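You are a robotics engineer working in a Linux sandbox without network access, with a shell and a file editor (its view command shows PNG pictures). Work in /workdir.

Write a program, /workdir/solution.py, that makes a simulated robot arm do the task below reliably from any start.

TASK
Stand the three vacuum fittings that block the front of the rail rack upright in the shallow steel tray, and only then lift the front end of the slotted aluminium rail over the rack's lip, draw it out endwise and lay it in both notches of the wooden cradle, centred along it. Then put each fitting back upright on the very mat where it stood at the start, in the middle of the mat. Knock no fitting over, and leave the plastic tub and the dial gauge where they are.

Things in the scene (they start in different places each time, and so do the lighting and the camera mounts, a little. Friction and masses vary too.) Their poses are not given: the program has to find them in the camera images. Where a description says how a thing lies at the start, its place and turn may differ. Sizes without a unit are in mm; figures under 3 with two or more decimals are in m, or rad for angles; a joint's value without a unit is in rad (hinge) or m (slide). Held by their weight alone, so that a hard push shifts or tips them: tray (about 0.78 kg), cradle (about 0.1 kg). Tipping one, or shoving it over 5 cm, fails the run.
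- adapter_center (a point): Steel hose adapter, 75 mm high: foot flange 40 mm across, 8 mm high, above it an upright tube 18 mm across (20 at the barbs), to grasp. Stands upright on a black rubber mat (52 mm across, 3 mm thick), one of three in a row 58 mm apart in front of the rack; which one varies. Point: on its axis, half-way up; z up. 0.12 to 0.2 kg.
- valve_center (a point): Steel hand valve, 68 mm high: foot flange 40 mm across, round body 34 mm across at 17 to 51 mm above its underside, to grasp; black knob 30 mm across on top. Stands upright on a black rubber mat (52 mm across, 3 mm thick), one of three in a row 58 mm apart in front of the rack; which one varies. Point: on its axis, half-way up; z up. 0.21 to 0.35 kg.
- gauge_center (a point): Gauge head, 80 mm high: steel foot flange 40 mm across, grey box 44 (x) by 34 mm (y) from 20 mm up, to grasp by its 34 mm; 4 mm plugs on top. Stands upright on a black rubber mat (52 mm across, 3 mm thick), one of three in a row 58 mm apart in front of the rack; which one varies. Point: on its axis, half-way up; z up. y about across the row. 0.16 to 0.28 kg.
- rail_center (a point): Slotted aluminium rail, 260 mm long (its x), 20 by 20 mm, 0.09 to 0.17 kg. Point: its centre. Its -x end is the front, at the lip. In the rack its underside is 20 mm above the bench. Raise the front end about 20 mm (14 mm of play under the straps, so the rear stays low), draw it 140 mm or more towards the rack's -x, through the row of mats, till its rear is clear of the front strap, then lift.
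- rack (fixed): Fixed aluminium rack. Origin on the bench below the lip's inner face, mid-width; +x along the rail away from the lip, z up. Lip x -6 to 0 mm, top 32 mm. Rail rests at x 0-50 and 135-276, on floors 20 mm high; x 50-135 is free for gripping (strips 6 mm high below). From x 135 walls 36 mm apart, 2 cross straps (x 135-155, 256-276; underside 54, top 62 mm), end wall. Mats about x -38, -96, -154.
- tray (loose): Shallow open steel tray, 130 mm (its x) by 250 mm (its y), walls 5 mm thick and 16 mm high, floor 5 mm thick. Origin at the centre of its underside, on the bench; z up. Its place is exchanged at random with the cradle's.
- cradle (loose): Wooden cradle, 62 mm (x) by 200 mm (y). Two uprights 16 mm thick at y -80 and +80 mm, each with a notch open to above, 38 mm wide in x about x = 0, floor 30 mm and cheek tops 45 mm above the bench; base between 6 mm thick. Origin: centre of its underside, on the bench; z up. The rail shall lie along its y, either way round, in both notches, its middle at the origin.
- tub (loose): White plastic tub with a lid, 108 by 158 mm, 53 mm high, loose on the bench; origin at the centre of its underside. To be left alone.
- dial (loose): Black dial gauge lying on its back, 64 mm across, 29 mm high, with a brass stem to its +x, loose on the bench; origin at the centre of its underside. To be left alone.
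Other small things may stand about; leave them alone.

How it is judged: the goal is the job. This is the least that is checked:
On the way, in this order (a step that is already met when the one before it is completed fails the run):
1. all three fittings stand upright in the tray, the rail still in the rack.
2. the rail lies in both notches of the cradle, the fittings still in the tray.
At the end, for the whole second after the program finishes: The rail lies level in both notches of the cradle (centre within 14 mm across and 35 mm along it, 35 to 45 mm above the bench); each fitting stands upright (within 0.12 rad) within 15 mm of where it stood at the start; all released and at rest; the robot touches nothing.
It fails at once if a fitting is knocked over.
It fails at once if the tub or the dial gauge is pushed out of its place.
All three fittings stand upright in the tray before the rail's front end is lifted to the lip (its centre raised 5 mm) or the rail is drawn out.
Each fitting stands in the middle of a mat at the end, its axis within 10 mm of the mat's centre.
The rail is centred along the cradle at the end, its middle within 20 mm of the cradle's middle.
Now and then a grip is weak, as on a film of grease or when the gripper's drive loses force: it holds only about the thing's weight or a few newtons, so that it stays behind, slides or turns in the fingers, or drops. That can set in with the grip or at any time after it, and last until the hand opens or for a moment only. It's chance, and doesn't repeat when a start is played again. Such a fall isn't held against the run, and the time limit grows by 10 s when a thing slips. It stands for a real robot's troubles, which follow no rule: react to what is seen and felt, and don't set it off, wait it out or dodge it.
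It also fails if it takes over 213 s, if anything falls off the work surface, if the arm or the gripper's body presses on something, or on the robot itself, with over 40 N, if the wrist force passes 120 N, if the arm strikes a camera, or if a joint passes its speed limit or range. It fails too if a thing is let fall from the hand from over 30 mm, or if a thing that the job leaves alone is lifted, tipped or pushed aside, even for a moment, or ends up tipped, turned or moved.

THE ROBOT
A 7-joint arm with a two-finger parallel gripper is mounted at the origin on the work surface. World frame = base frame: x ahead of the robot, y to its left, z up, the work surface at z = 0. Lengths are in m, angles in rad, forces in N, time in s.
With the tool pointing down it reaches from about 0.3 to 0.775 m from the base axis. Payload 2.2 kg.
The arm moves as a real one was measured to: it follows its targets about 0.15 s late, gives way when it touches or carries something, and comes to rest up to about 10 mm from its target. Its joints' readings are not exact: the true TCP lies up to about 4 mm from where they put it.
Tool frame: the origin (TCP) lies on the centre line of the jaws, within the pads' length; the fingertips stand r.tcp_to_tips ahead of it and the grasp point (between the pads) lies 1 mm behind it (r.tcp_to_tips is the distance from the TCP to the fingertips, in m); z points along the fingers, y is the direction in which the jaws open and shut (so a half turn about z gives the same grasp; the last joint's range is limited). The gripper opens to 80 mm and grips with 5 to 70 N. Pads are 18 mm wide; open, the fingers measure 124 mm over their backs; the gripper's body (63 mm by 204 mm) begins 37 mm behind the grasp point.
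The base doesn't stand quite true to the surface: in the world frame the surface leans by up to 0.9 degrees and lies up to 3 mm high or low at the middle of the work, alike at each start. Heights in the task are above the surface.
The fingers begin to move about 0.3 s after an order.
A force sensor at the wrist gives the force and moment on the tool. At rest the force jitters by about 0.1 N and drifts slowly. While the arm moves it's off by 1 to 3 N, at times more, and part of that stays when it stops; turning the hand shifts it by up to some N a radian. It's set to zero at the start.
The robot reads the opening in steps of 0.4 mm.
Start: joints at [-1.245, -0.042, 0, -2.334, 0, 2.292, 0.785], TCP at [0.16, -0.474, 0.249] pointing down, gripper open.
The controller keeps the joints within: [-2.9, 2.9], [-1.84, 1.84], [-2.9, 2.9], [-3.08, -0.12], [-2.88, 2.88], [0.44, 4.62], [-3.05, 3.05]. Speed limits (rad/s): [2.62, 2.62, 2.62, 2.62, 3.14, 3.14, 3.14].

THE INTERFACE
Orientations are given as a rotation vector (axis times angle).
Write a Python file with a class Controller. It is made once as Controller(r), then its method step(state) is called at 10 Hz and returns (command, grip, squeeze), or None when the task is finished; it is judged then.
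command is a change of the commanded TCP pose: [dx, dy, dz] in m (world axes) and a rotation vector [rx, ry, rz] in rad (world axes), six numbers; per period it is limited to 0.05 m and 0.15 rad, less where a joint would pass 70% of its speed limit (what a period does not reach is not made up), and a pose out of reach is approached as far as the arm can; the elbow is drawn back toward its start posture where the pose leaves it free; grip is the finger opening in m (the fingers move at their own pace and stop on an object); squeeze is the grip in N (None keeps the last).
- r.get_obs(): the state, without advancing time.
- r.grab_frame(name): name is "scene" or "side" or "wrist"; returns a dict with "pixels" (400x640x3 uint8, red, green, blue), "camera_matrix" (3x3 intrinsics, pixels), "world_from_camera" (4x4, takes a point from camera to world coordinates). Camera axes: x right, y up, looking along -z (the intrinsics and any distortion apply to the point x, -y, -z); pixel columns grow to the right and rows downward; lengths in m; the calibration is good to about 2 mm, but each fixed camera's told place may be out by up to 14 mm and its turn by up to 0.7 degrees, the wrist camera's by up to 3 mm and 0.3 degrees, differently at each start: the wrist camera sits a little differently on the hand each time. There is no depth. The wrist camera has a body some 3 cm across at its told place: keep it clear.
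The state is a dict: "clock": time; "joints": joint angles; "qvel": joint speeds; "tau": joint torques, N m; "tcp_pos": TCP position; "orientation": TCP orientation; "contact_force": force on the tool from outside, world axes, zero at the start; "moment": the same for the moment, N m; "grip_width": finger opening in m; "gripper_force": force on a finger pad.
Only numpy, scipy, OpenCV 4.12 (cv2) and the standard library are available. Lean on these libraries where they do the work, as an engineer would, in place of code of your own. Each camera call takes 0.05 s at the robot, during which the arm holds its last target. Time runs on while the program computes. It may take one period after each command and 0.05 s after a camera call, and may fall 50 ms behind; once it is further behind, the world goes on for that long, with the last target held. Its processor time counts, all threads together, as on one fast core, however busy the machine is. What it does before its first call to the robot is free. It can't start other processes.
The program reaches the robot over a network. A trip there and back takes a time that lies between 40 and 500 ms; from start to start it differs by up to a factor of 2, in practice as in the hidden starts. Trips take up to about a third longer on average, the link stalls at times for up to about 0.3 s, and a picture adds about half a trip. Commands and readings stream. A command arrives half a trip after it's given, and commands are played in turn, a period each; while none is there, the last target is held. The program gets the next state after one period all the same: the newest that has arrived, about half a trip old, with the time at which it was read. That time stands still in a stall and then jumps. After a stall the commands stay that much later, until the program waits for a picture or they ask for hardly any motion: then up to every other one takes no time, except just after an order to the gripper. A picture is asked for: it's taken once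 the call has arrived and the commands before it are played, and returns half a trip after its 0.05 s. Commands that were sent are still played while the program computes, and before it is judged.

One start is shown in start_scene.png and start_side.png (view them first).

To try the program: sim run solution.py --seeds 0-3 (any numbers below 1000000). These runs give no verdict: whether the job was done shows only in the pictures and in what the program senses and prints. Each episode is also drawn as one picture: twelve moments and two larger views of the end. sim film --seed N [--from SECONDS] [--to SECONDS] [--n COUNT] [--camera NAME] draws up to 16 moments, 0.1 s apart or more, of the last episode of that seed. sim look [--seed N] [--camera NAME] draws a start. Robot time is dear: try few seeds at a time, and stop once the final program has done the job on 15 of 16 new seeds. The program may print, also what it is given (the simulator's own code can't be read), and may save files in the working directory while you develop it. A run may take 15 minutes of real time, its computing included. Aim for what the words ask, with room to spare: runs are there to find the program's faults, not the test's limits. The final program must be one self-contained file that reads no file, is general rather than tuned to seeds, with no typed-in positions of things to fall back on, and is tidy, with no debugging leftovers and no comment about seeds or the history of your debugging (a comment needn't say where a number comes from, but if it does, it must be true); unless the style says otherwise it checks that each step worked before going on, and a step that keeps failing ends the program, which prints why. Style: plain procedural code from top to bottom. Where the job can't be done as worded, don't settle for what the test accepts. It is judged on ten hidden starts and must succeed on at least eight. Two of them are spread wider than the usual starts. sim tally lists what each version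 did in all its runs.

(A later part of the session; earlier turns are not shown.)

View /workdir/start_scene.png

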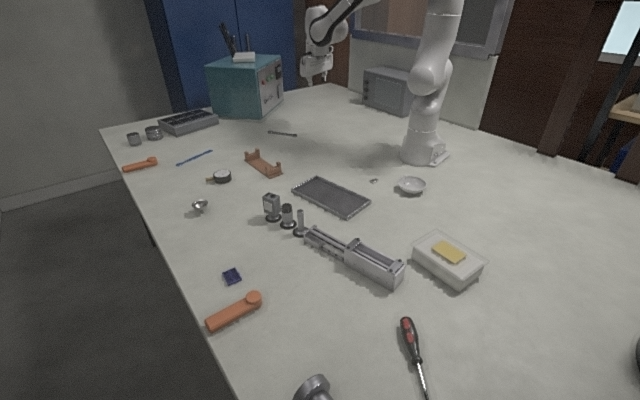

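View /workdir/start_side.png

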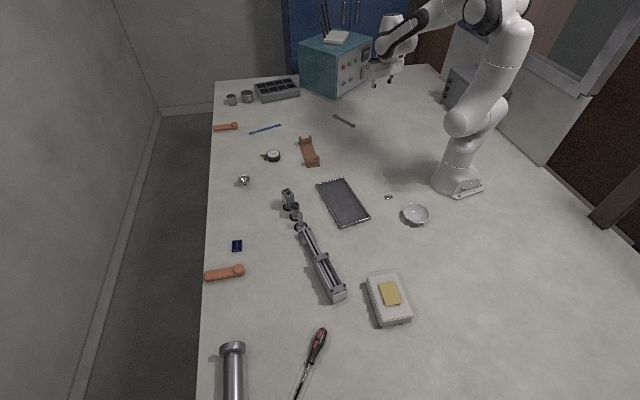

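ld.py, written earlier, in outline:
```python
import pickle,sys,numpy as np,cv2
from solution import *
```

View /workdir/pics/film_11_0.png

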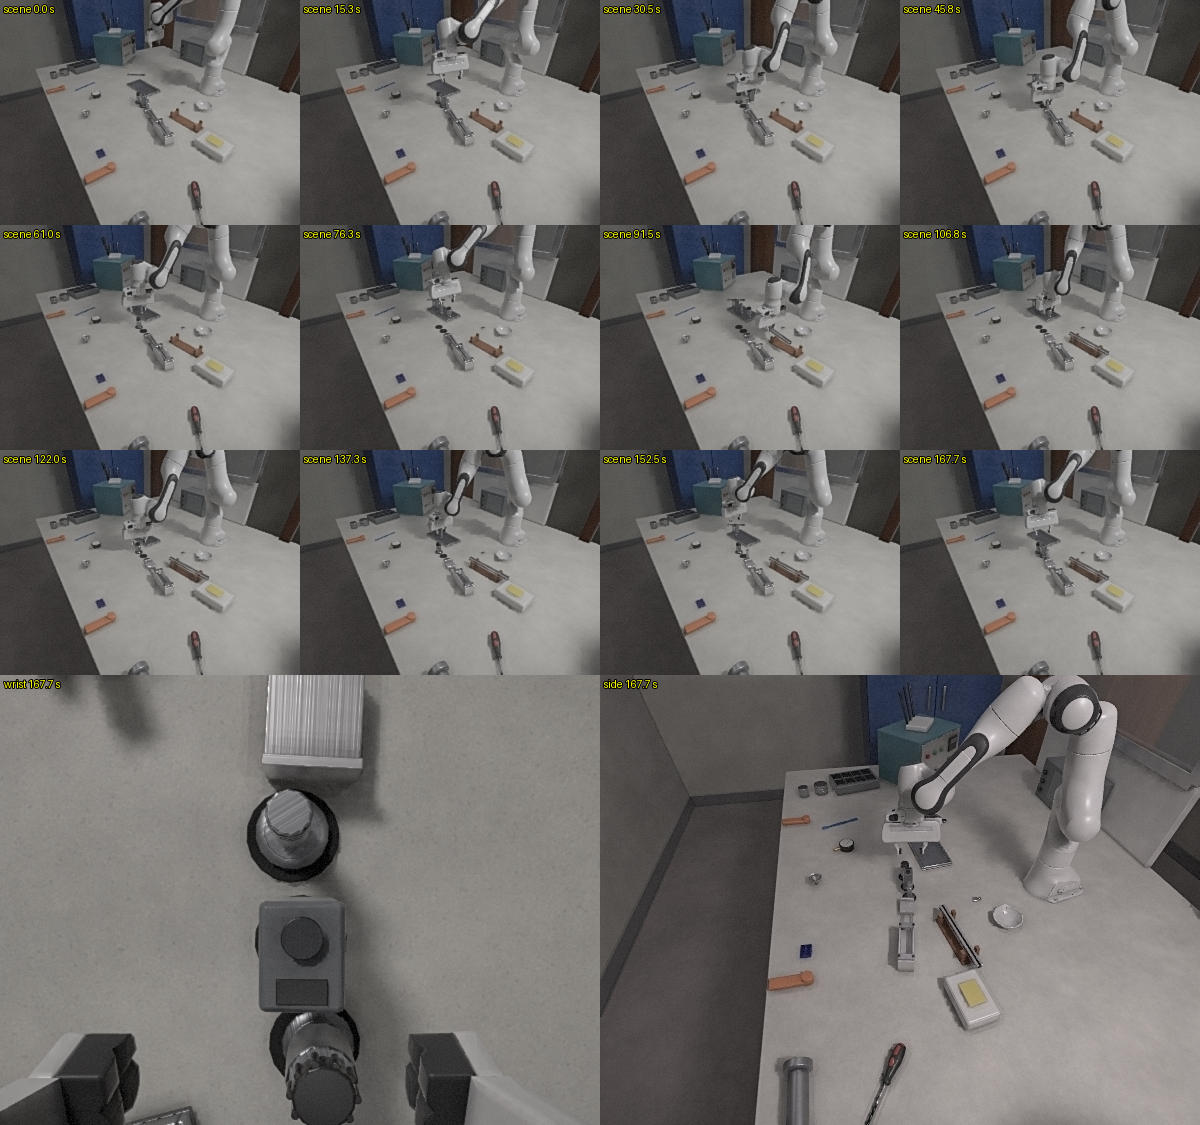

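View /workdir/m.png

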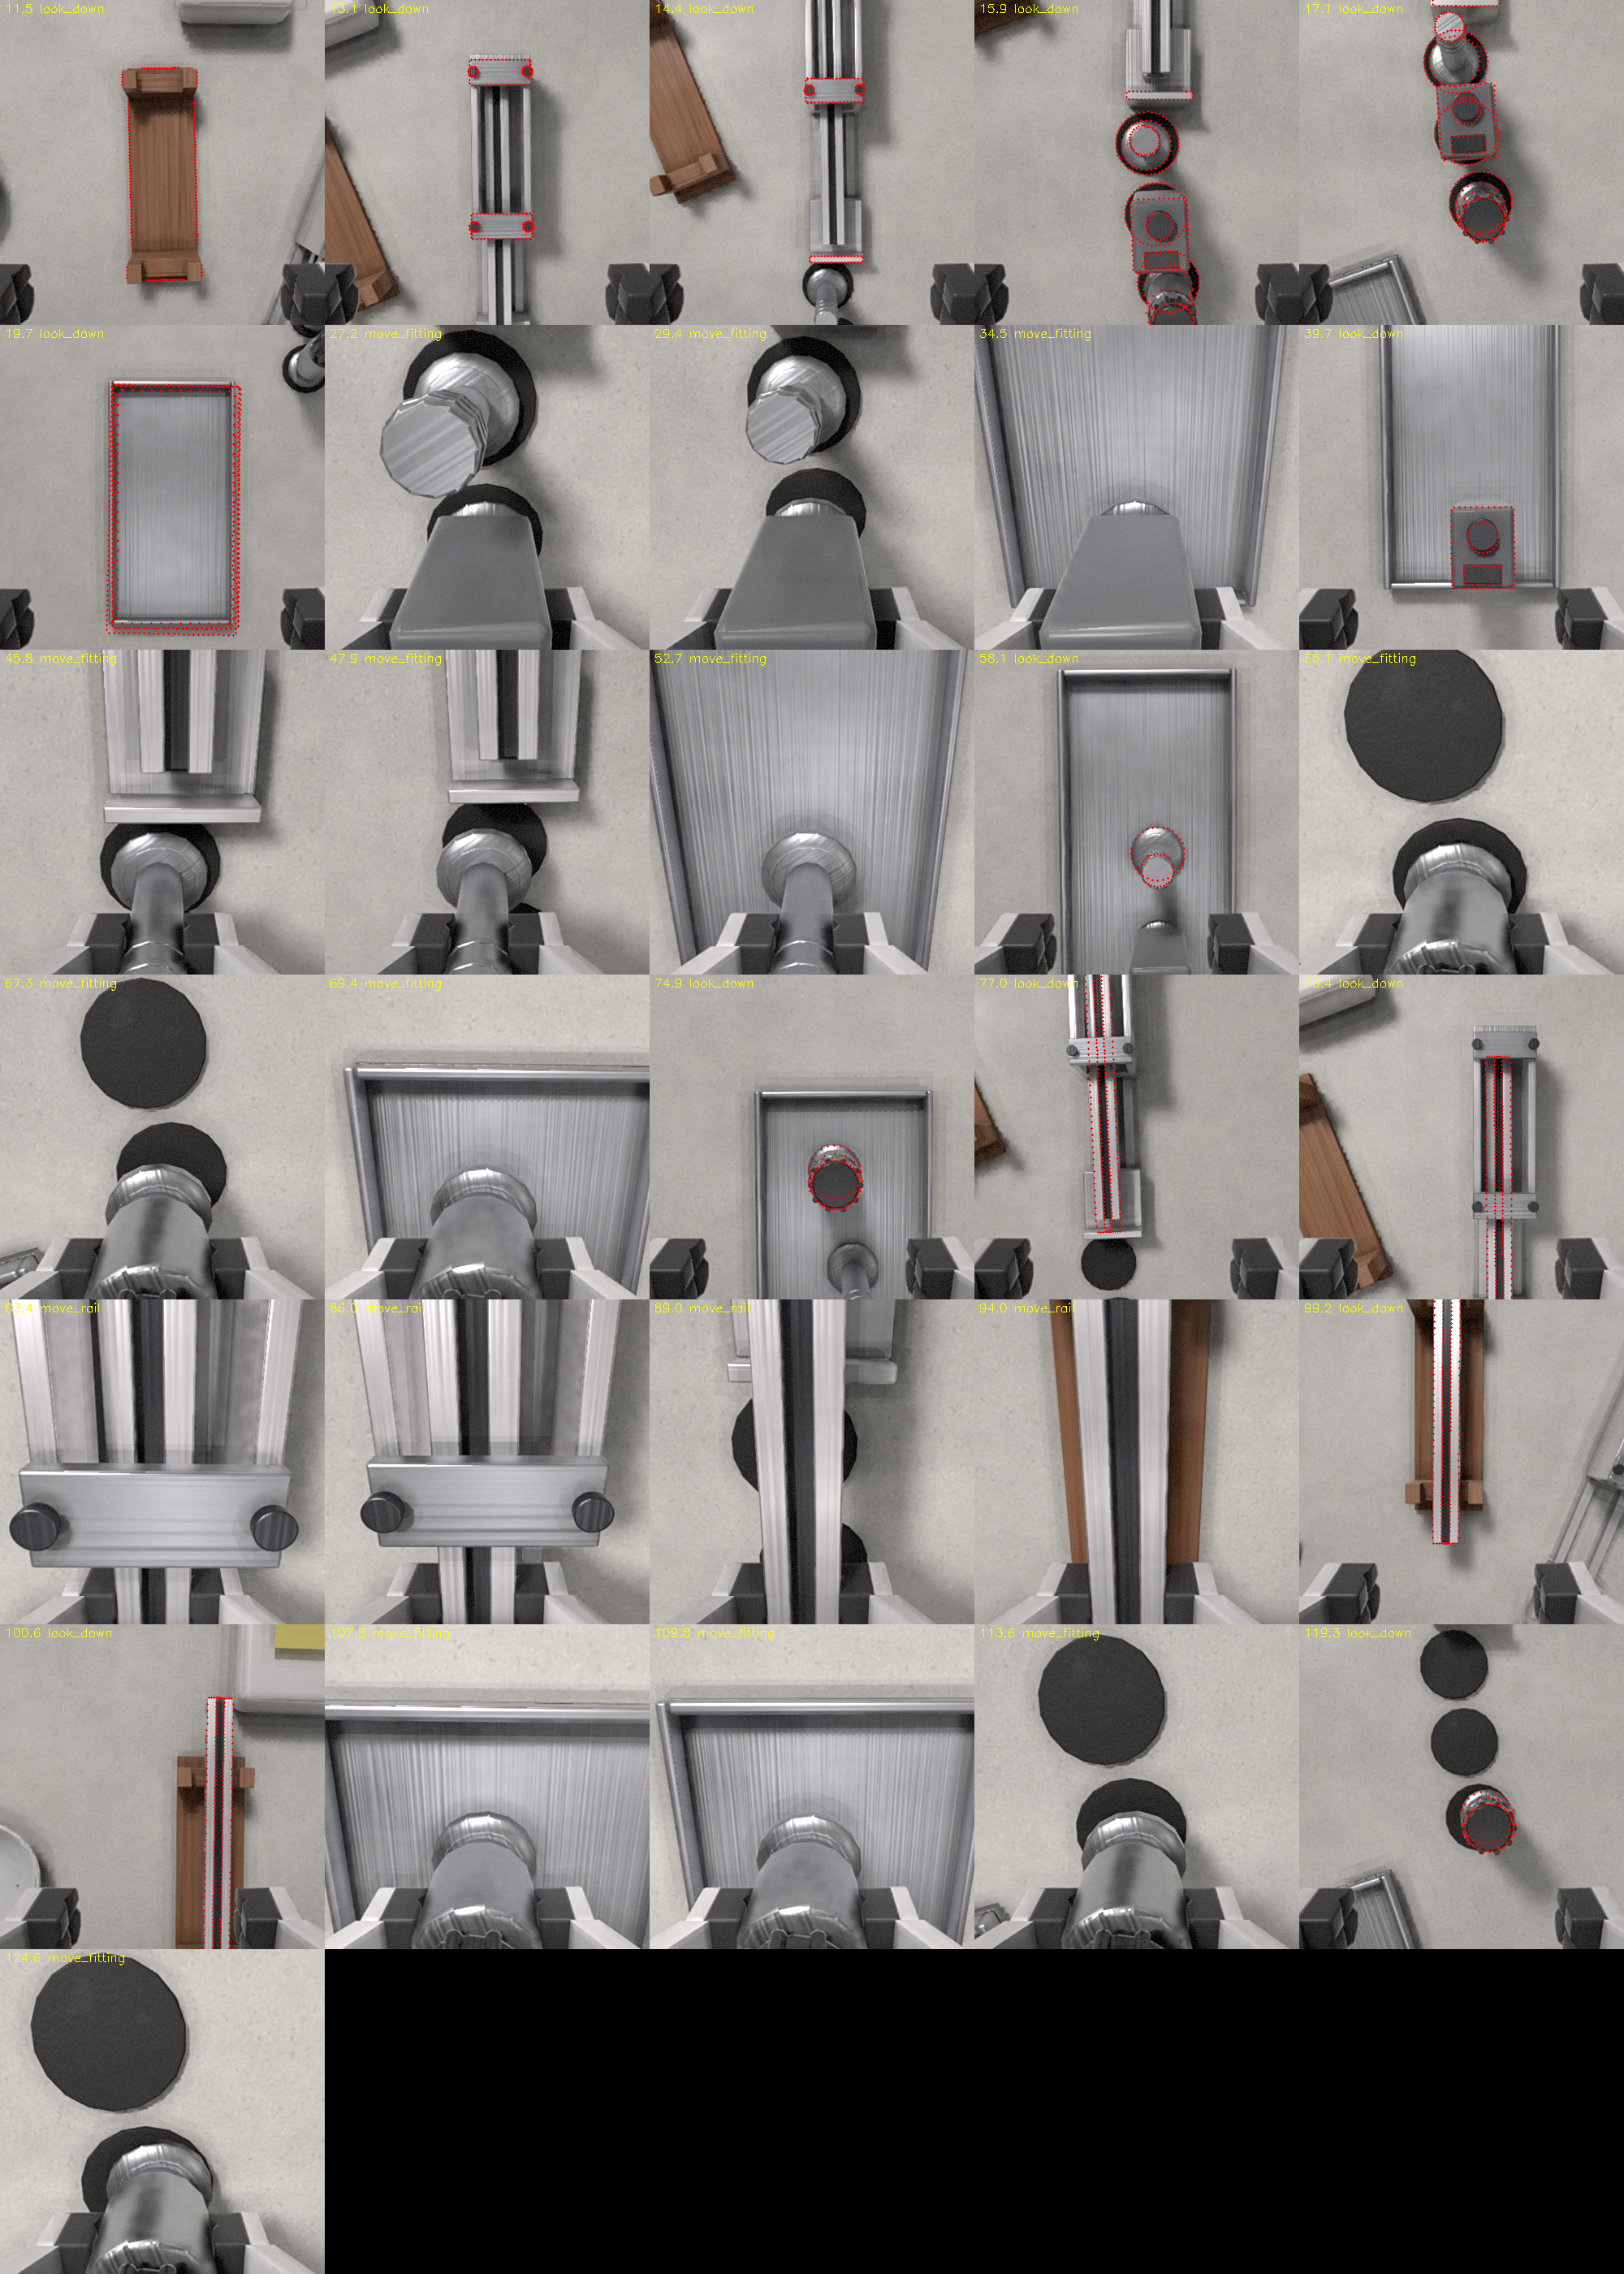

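```bash
cd /workdir; cat > t4.py <<'E'
from ld import *
R=Rotation
L,F,T,S,sh=load(44008)
for st,aim,trim,n in L:
    if 111.5<st['clock']<118: print(f"{st['clock']:.1f}",n[-8:],aim[:3]*1e3,'e',error_from(SimpleNamespace(state=st),aim)*1e3,'trim',trim*1e3,'q',(st['joints']*1e3),st['contact_force'],round(st['grip_width']*1e3))
E
python3 t4.py
```

```text
111.6 g/settle [ 505.3 -153.6   62.1] e [ 25.6  14.8  -0.3  -5.8   3.8 -57.5] trim [-0.6 -6.1 -4.6 -7.3 25.5 -9.9] q [ -320.2   383.7   -15.4 -2358.5    32.4  2743.5  -981.5] [-2.1 -2.9 -1.8] 33
111.7 g/settle [ 505.3 -153.6   62.1] e [ 14.7   8.6   1.   -6.5   2.4 -34. ] trim [ -0.5  -6.2  -4.4  -8.5  25.9 -10.2] q [ -302.1   402.6   -15.4 -2328.2    32.4  2730.8  -939.6] [-2.  -3.  -1.3] 33
111.8 g/settle [ 505.3 -153.6   62.1] e [  6.3   3.7   2.3  -7.2   0.4 -15.6] trim [ -0.5  -6.2  -4.   -9.8  26.  -10.6] q [ -288.4   418.4   -15.4 -2303.5    32.4  2719.9  -907.4] [-1.9 -3.  -2.6] 33
111.8 g/settle [ 505.3 -153.6   62.1] e [ 2.9  2.1  3.5 -7.8 -1.8 -5.8] trim [ -0.4  -6.2  -3.4 -11.2  25.7 -10.5] q [ -283.2   427.3   -15.6 -2291.3    32.4  2714.4  -892.5] [-1.2 -3.  -2. ] 33
112.0 g/settle [ 505.3 -153.6   62.1] e [ 2.3  3.3  4.7 -7.4 -4.5  1.4] trim [ -0.4  -5.8  -2.5 -12.5  24.9  -9.4] q [ -282.6   432.6   -17.9 -2285.6    31.7  2711.5  -886. ] [-2.1 -3.8 -2.4] 33
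112.0 g/settle [ 505.3 -153.6   62.1] e [ 2.7  4.8  4.8 -5.9 -5.8  4.4] trim [ -0.4  -5.2  -1.7 -13.6  23.8  -7.5] q [ -282.6   433.1   -20.6 -2285.     30.1  2710.5  -884. ] [-1.7 -3.8 -1.7] 33
112.2 g/settle [ 505.3 -153.6   62.1] e [ 2.6  5.3  4.7 -4.5 -6.   5.9] trim [  0.1  -4.3  -0.8 -14.4  22.7  -6.5] q [ -282.5   433.1   -21.3 -2284.2    27.3  2710.1  -880.6] [-1.9 -3.7 -1.7] 33
112.2 g/settle [ 505.3 -153.6   62.1] e [ 2.4  5.4  4.5 -3.4 -5.9  6.1] trim [  0.5  -3.3  -0.  -15.   21.7  -5.4] q [ -282.5   433.1   -21.3 -2283.8    25.   2710.   -878.1] [-2.  -3.7 -1.6] 33
112.4 g/settle [ 505.3 -153.6   62.1] e [ 2.   5.2  4.4 -2.  -5.9  5.3] trim [  0.8  -2.4   0.8 -15.4  20.6  -4.4] q [ -282.    433.1   -21.3 -2283.3    21.9  2710.   -875.7] [-2.  -3.6 -2.1] 33
112.5 g/settle [ 505.3 -153.6   62.1] e [ 1.6  4.8  4.2 -1.1 -5.7  4.1] trim [  1.1  -1.5   1.5 -15.6  19.6  -3.7] q [ -280.9   433.1   -21.3 -2282.8    19.8  2710.   -873.8] [-1.8 -4.  -1.9] 33
112.6 g/settle [ 505.3 -153.6   62.1] e [ 1.   4.   4.  -0.1 -5.3  2.8] trim [  1.3  -0.8   2.3 -15.6  18.6  -3.2] q [ -279.1   433.1   -21.3 -2282.1    17.9  2710.   -871.7] [-1.6 -4.1 -2.1] 33
112.7 g/settle [ 505.3 -153.6   62.1] e [ 0.2  3.1  3.7  0.7 -4.6  1.6] trim [  1.4  -0.2   2.9 -15.5  17.8  -2.9] q [ -277.    433.1   -21.3 -2281.3    16.5  2710.   -869.4] [-2.3 -3.9 -2. ] 33
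112.8 g/settle [ 505.3 -153.6   62.1] e [-0.3  2.3  3.5  1.3 -4.1  0.7] trim [  1.3   0.2   3.6 -15.2  17.   -2.8] q [ -275.3   433.1   -21.3 -2280.6    15.5  2710.   -867.7] [-2.  -4.  -2.2] 33
112.9 g/settle [ 505.3 -153.6   62.1] e [-0.9  1.7  3.3  1.9 -3.6 -0.1] trim [  1.1   0.5   4.2 -14.9  16.4  -2.8] q [ -273.8   433.1   -21.3 -2280.     14.6  2710.   -866.2] [-1.8 -3.7 -2.4] 33
113.0 g/settle [ 505.3 -153.6   62.1] e [-1.3  1.2  3.2  2.2 -3.3 -0.6] trim [  0.9   0.7   4.7 -14.5  15.8  -2.9] q [ -272.8   433.1   -21.3 -2279.5    14.   2710.   -865.2] [-2.  -3.8 -1.8] 33
113.1 g/settle [ 505.3 -153.6   62.1] e [-1.5  1.   3.1  2.4 -3.  -0.8] trim [  0.6   0.9   5.3 -14.1  15.3  -3. ] q [ -272.2   433.1   -21.3 -2279.2    13.8  2710.   -864.6] [-1.8 -3.7 -2. ] 33
113.2 g/settle [ 505.3 -153.6   62.1] e [-1.7  0.8  3.   2.5 -2.9 -1. ] trim [  0.3   1.    5.8 -13.6  14.7  -3.2] q [ -271.8   433.1   -21.3 -2279.1    13.7  2710.   -864.3] [-2.  -3.5 -1.8] 33
113.3 g/settle [ 505.3 -153.6   62.1] e [-1.8  0.8  2.8  2.6 -2.5 -1. ] trim [  0.    1.2   6.3 -13.1  14.3  -3.4] q [ -271.7   432.7   -21.3 -2279.1    13.7  2710.   -864.1] [-1.9 -3.8 -1.9] 33
113.4 g/settle [ 505.3 -153.6   62.1] e [-2.   0.8  2.4  2.8 -1.7 -0.9] trim [ -0.4   1.3   6.7 -12.6  14.   -3.6] q [ -271.7   431.9   -21.3 -2279.1    13.7  2710.   -864.1] [-1.7 -3.4 -2. ] 33
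113.5 g/settle [ 505.3 -153.6   62.1] e [-2.3  0.9  1.7  3.1 -0.6 -0.9] trim [ -0.8   1.5   7.1 -12.1  13.9  -3.7] q [ -271.7   430.7   -21.3 -2279.1    13.7  2710.   -864.1] [-1.8 -3.8 -1.7] 33
113.6 set_down [ 505.3 -153.6   60.3] e [-2.6  1.  -0.6  3.4  0.4 -0.9] trim [ -1.2   1.7   7.3 -11.5  13.9  -3.9] q [ -271.7   429.8   -21.3 -2279.     13.7  2710.   -864.1] [-2.  -3.7 -1.8] 33
113.9 set_down [ 505.3 -153.6   58.5] e [-2.7  1.  -3.5  3.3  0.5 -0.9] trim [ -1.7   1.8   7.3 -10.9  14.   -4. ] q [ -271.7   427.3   -21.3 -2279.1    13.7  2707.6  -864.1] [-2.  -4.1 -1.8] 33
114.0 set_down [ 505.3 -153.6   56.7] e [-2.7  1.  -5.3  3.3  0.3 -0.9] trim [ -2.2   2.    7.3 -10.3  14.1  -4.2] q [ -271.7   427.3   -21.3 -2279.1    13.7  2707.5  -864.1] [-2.  -3.9 -2.1] 33
114.1 set_down [ 505.3 -153.6   54.9] e [-2.6  1.  -7.   3.2 -0.1 -0.9] trim [-2.7  2.2  7.3 -9.7 14.1 -4.4] q [ -271.7   427.3   -21.3 -2279.3    13.7  2707.3  -864.1] [-1.7 -3.8 -1.7] 33
114.2 set_down [ 505.3 -153.6   53.1] e [-1.7  0.7 -8.2  2.7 -1.7 -0.8] trim [-3.   2.3  7.3 -9.2 13.8 -4.5] q [ -271.7   427.3   -21.3 -2281.     13.7  2707.3  -864.1] [-2.  -3.6 -1.9] 33
114.3 set_down [ 505.3 -153.6   51.3] e [-0.5  0.4 -9.3  2.  -4.  -0.9] trim [-3.1  2.4  7.3 -8.8 13.1 -4.7] q [ -271.7   427.3   -21.3 -2283.4    13.7  2707.3  -864.1] [-1.6 -4.1 -1.7] 33
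114.4 set_down [ 505.3 -153.6   49.5] e [  0.8  -0.  -10.2   1.3  -6.4  -0.8] trim [-2.9  2.4  7.3 -8.6 11.9 -4.8] q [ -271.7   427.3   -21.3 -2285.9    13.7  2707.3  -864.1] [-2.  -3.8 -1.7] 33
114.5 set_down [ 505.3 -153.6   47.7] e [  1.9  -0.3 -11.3   0.6  -8.5  -0.8] trim [-2.6  2.3  7.3 -8.5 10.4 -5. ] q [ -271.7   427.3   -21.3 -2288.1    13.7  2707.3  -864.1] [-2.2 -4.  -1.2] 33
114.6 set_down [ 505.3 -153.6   45.9] e [  2.8  -0.6 -12.5   0.1 -10.3  -0.8] trim [-2.1  2.2  7.3 -8.5  8.5 -5.1] q [ -271.7   427.3   -21.3 -2290.     13.7  2707.3  -864.1] [-2.1 -3.7 -2.1] 33
114.7 set_down [ 505.3 -153.6   44.1] e [  4.   -1.  -13.6  -0.6 -12.5  -0.8] trim [-1.3  2.1  7.3 -8.6  6.3 -5.3] q [ -271.7   427.3   -21.3 -2292.3    13.7  2707.3  -864.1] [-2.  -4.  -1.9] 33
114.8 set_down [ 505.3 -153.6   42.3] e [  4.7  -1.2 -14.8  -1.  -14.1  -0.8] trim [-0.5  1.8  7.3 -8.8  3.7 -5.4] q [ -271.7   427.7   -21.3 -2293.5    13.7  2707.3  -864.1] [-2.2 -4.  -2.1] 33
114.9 set_down [ 505.3 -153.6   40.5] e [  5.2  -1.3 -15.7  -1.5 -15.7  -0.8] trim [ 0.4  1.6  7.3 -9.   0.9 -5.5] q [ -271.7   429.3   -21.3 -2293.5    13.7  2707.3  -864.1] [-2.2 -3.8 -2.1] 33
115.0 set_down [ 505.3 -153.6   38.7] e [  6.   -1.5 -16.   -2.3 -18.6  -0.8] trim [ 1.5  1.3  7.3 -9.4 -2.4 -5.7] q [ -271.7   432.3   -21.3 -2293.5    13.7  2707.3  -864.1] [-1.4 -3.8 -1.9] 33
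115.1 set_down [ 505.3 -153.6   36.9] e [  6.9  -1.8 -15.9  -3.3 -22.   -0.9] trim [  2.8   1.    7.3 -10.   -6.4  -5.8] q [ -271.7   436.    -21.2 -2293.6    13.7  2707.4  -864.1] [-2.  -3.9 -2.1] 33
115.2 set_down [ 505.3 -153.6   35.1] e [  7.1  -1.9 -16.   -3.1 -21.7  -1. ] trim [  4.    0.7   7.3 -10.6 -10.3  -6. ] q [ -271.7   439.8   -21.1 -2293.6    13.7  2711.6  -864.1] [-1.7 -4.1 -1.7] 33
115.3 set_down [ 505.3 -153.6   33.3] e [  6.7  -1.9 -16.3  -2.3 -19.2  -1.2] trim [  5.3   0.3   7.3 -11.  -13.8  -6.2] q [ -271.7   444.    -20.9 -2293.1    13.7  2717.9  -864.1] [-2.  -3.9 -1.7] 33
115.4 set_down [ 505.3 -153.6   31.5] e [  6.1  -1.8 -16.9  -1.5 -16.9  -1.4] trim [  6.3  -0.    7.3 -11.2 -16.8  -6.5] q [ -271.7   447.9   -20.7 -2291.9    13.7  2723.1  -864.1] [-2.  -4.  -2.1] 33
115.5 set_down [ 505.3 -153.6   29.7] e [  4.6  -1.4 -16.5   0.  -12.4  -1.6] trim [  7.2  -0.3   7.3 -11.2 -19.   -6.8] q [ -271.7   455.5   -20.5 -2288.5    13.7  2732.   -864.1] [-2.2 -3.9 -1.9] 33
115.6 set_down [ 505.3 -153.6   27.9] e [  3.4  -1.1 -16.6   1.1  -9.3  -1.8] trim [  7.8  -0.5   7.3 -11.  -20.7  -7.1] q [ -271.7   461.5   -20.4 -2285.6    13.7  2738.4  -864.1] [-2.4 -3.6 -1.9] 33
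115.7 set_down [ 505.3 -153.6   26.1] e [  2.1  -0.8 -16.4   2.3  -5.9  -2. ] trim [  8.2  -0.6   7.3 -10.6 -21.8  -7.5] q [ -271.7   468.7   -20.3 -2282.     13.7  2745.5  -864.1] [-2.  -4.6 -2.3] 33
115.8 set_down [ 505.3 -153.6   24.3] e [  1.   -0.5 -16.3   3.2  -3.3  -2.1] trim [  8.4  -0.7   7.3 -10.1 -22.4  -7.8] q [ -271.7   475.1   -20.1 -2278.8    13.7  2751.4  -864.1] [-2.3 -4.1 -2.1] 33
115.9 set_down [ 505.3 -153.6   22.5] e [  0.2  -0.2 -16.3   3.9  -1.5  -2.2] trim [  8.4  -0.7   7.3  -9.4 -22.6  -8.2] q [ -271.7   481.2   -20.1 -2275.8    13.7  2756.6  -864.1] [-1.8 -3.4 -2.2] 33
116.0 set_down [ 505.3 -153.6   20.7] e [ -0.4  -0.1 -16.3   4.4  -0.2  -2.3] trim [  8.3  -0.7   7.3  -8.6 -22.7  -8.7] q [ -271.7   486.8   -20.  -2273.3    13.7  2761.1  -864.1] [-1.9 -3.8 -1.9] 33
116.1 set_down [ 505.3 -153.6   18.9] e [ -0.7   0.3 -17.4   4.7   0.6  -1.9] trim [  8.3  -0.7   7.3  -8.6 -22.7  -8.7] q [ -272.2   489.2   -19.9 -2272.     13.7  2763.   -864.1] [-3.4 -3.7  1.4] 33
116.2 set_down [ 505.3 -153.6   17.1] e [ -0.8   0.2 -19.2   4.6   0.7  -2. ] trim [  8.3  -0.7   7.3  -8.6 -22.7  -8.7] q [ -272.2   489.2   -19.8 -2271.9    13.7  2763.   -864.1] [-4.1 -3.8  2.1] 33
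116.2 set_down [ 505.3 -153.6   15.3] e [ -0.8   0.2 -21.    4.6   0.7  -2. ] trim [  8.3  -0.7   7.3  -8.6 -22.7  -8.7] q [ -272.2   489.2   -19.8 -2271.9    13.7  2763.   -864.1] [-4.1 -3.8  2.1] 33
116.4 set_down [ 505.3 -153.6   35.2] e [-0.7  0.3 -1.   4.6  0.6 -1.9] trim [  8.3  -0.7   7.3  -8.6 -22.7  -8.7] q [ -272.3   489.4   -19.8 -2272.     13.7  2763.1  -864.1] [-3.7 -3.6  4.9] 33
116.5 _fingers [ 505.3 -153.6   35.2] e [-0.7  0.3 -1.   4.6  0.5 -1.9] trim [  8.3  -0.7   7.3  -8.6 -22.7  -8.7] q [ -272.3   489.4   -19.8 -2272.     13.7  2763.1  -864.1] [-3.8 -3.8  4.8] 33
116.6 _fingers [ 505.3 -153.6   35.2] e [-0.7  0.3 -0.9  4.6  0.5 -1.9] trim [  8.3  -0.7   7.3  -8.6 -22.7  -8.7] q [ -272.3   489.5   -19.8 -2271.9    13.7  2763.2  -864.1] [-4.5 -3.7  7.1] 33
116.7 _fingers [ 505.3 -153.6   35.2] e [-0.7  0.3 -0.9  4.6  0.5 -1.9] trim [  8.3  -0.7   7.3  -8.6 -22.7  -8.7] q [ -272.4   489.6   -19.8 -2272.     13.7  2763.3  -864.1] [-4.8 -3.4  8.7] 33
116.8 _fingers [ 505.3 -153.6   35.2] e [-0.7  0.3 -0.9  4.6  0.5 -1.9] trim [  8.3  -0.7   7.3  -8.6 -22.7  -8.7] q [ -272.4   489.6   -19.8 -2271.9    13.7  2763.3  -864.1] [-5.1 -3.3  9.4] 33
116.9 _fingers [ 505.3 -153.6   35.2] e [-1.1  0.4 -1.2  4.8  1.4 -1.9] trim [  8.3  -0.7   7.3  -8.6 -22.7  -8.7] q [ -272.4   489.5   -19.8 -2271.3    13.7  2763.4  -864.1] [-4.1 -3.7  0.3] 33
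117.0 _fingers [ 505.3 -153.6   35.2] e [-4.1  1.  -2.9  6.3  7.  -2.4] trim [  8.3  -0.7   7.3  -8.6 -22.7  -8.7] q [ -272.4   489.5   -19.3 -2265.5    13.7  2763.4  -864.1] [-0.7 -3.6 -1.9] 33
117.1 _fingers [ 505.3 -153.6   35.2] e [-5.4  1.3 -3.7  6.9  9.3 -2.4] trim [  8.3  -0.7   7.3  -8.6 -22.7  -8.7] q [ -272.4   489.6   -19.2 -2263.1    13.7  2763.4  -864.1] [-2.3 -3.8 -1.8] 33
117.2 _fingers [ 505.3 -153.6   35.2] e [-5.6  1.4 -3.9  7.1  9.8 -2.4] trim [  8.3  -0.7   7.3  -8.6 -22.7  -8.7] q [ -272.4   489.5   -19.2 -2262.6    13.7  2763.4  -864.1] [-2.5 -3.9  0.3] 37
117.3 _fingers [ 505.3 -153.6   35.2] e [-6.2  1.5 -4.2  7.4 10.9 -2.5] trim [  8.3  -0.7   7.3  -8.6 -22.7  -8.7] q [ -272.4   489.5   -19.2 -2261.4    13.7  2763.4  -864.1] [-1.9 -3.7  0.1] 46
117.4 _fingers [ 505.3 -153.6   35.2] e [-6.4  1.6 -4.3  7.5 11.2 -2.4] trim [  8.3  -0.7   7.3  -8.6 -22.7  -8.7] q [ -272.4   489.5   -19.2 -2261.1    13.7  2763.4  -864.1] [-1.9 -4.1  0.2] 56
117.5 own/move [ 505.3 -153.6   38.9] e [-6.4  1.6 -0.6  7.5 11.2 -2.4] trim [  8.3  -0.7   7.3  -8.6 -22.7  -8.7] q [ -272.4   489.5   -19.2 -2261.1    13.7  2763.4  -864.1] [-2.2 -3.7 -0. ] 63
117.6 own/move [ 505.3 -153.6   50.2] e [-6.4  1.6 10.6  7.5 11.2 -2.4] trim [  7.2  -0.4   7.2  -7.2 -20.6  -9.1] q [ -272.4   489.5   -19.2 -2261.1    13.7  2763.4  -864.1] [-1.9 -3.9  0.1] 64
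117.7 own/move [ 505.3 -153.6   65.1] e [-6.4  1.6 25.6  7.5 11.2 -2.4] trim [  6.   -0.2   7.2  -5.9 -18.6  -9.5] q [ -272.4   489.5   -19.2 -2261.1    13.7  2763.4  -864.1] [-1.8 -3.7 -0.2] 64
117.8 own/move [ 505.3 -153.6   80.1] e [-6.7  1.7 40.2  7.7 12.  -2.4] trim [  4.8   0.1   7.2  -4.5 -16.5 -10. ] q [ -272.4   489.1   -19.2 -2260.8    13.7  2763.4  -864. ] [-2.  -4.   0.1] 64
117.9 own/move [ 505.3 -153.6   95.1] e [-8.7  2.2 51.5  9.6 18.8 -2.3] trim [  3.2   0.6   7.2  -2.7 -13.1 -10.4] q [ -272.4   482.2   -19.2 -2260.6    13.7  2763.4  -864. ] [-2.  -4.5 -0.7] 64
```

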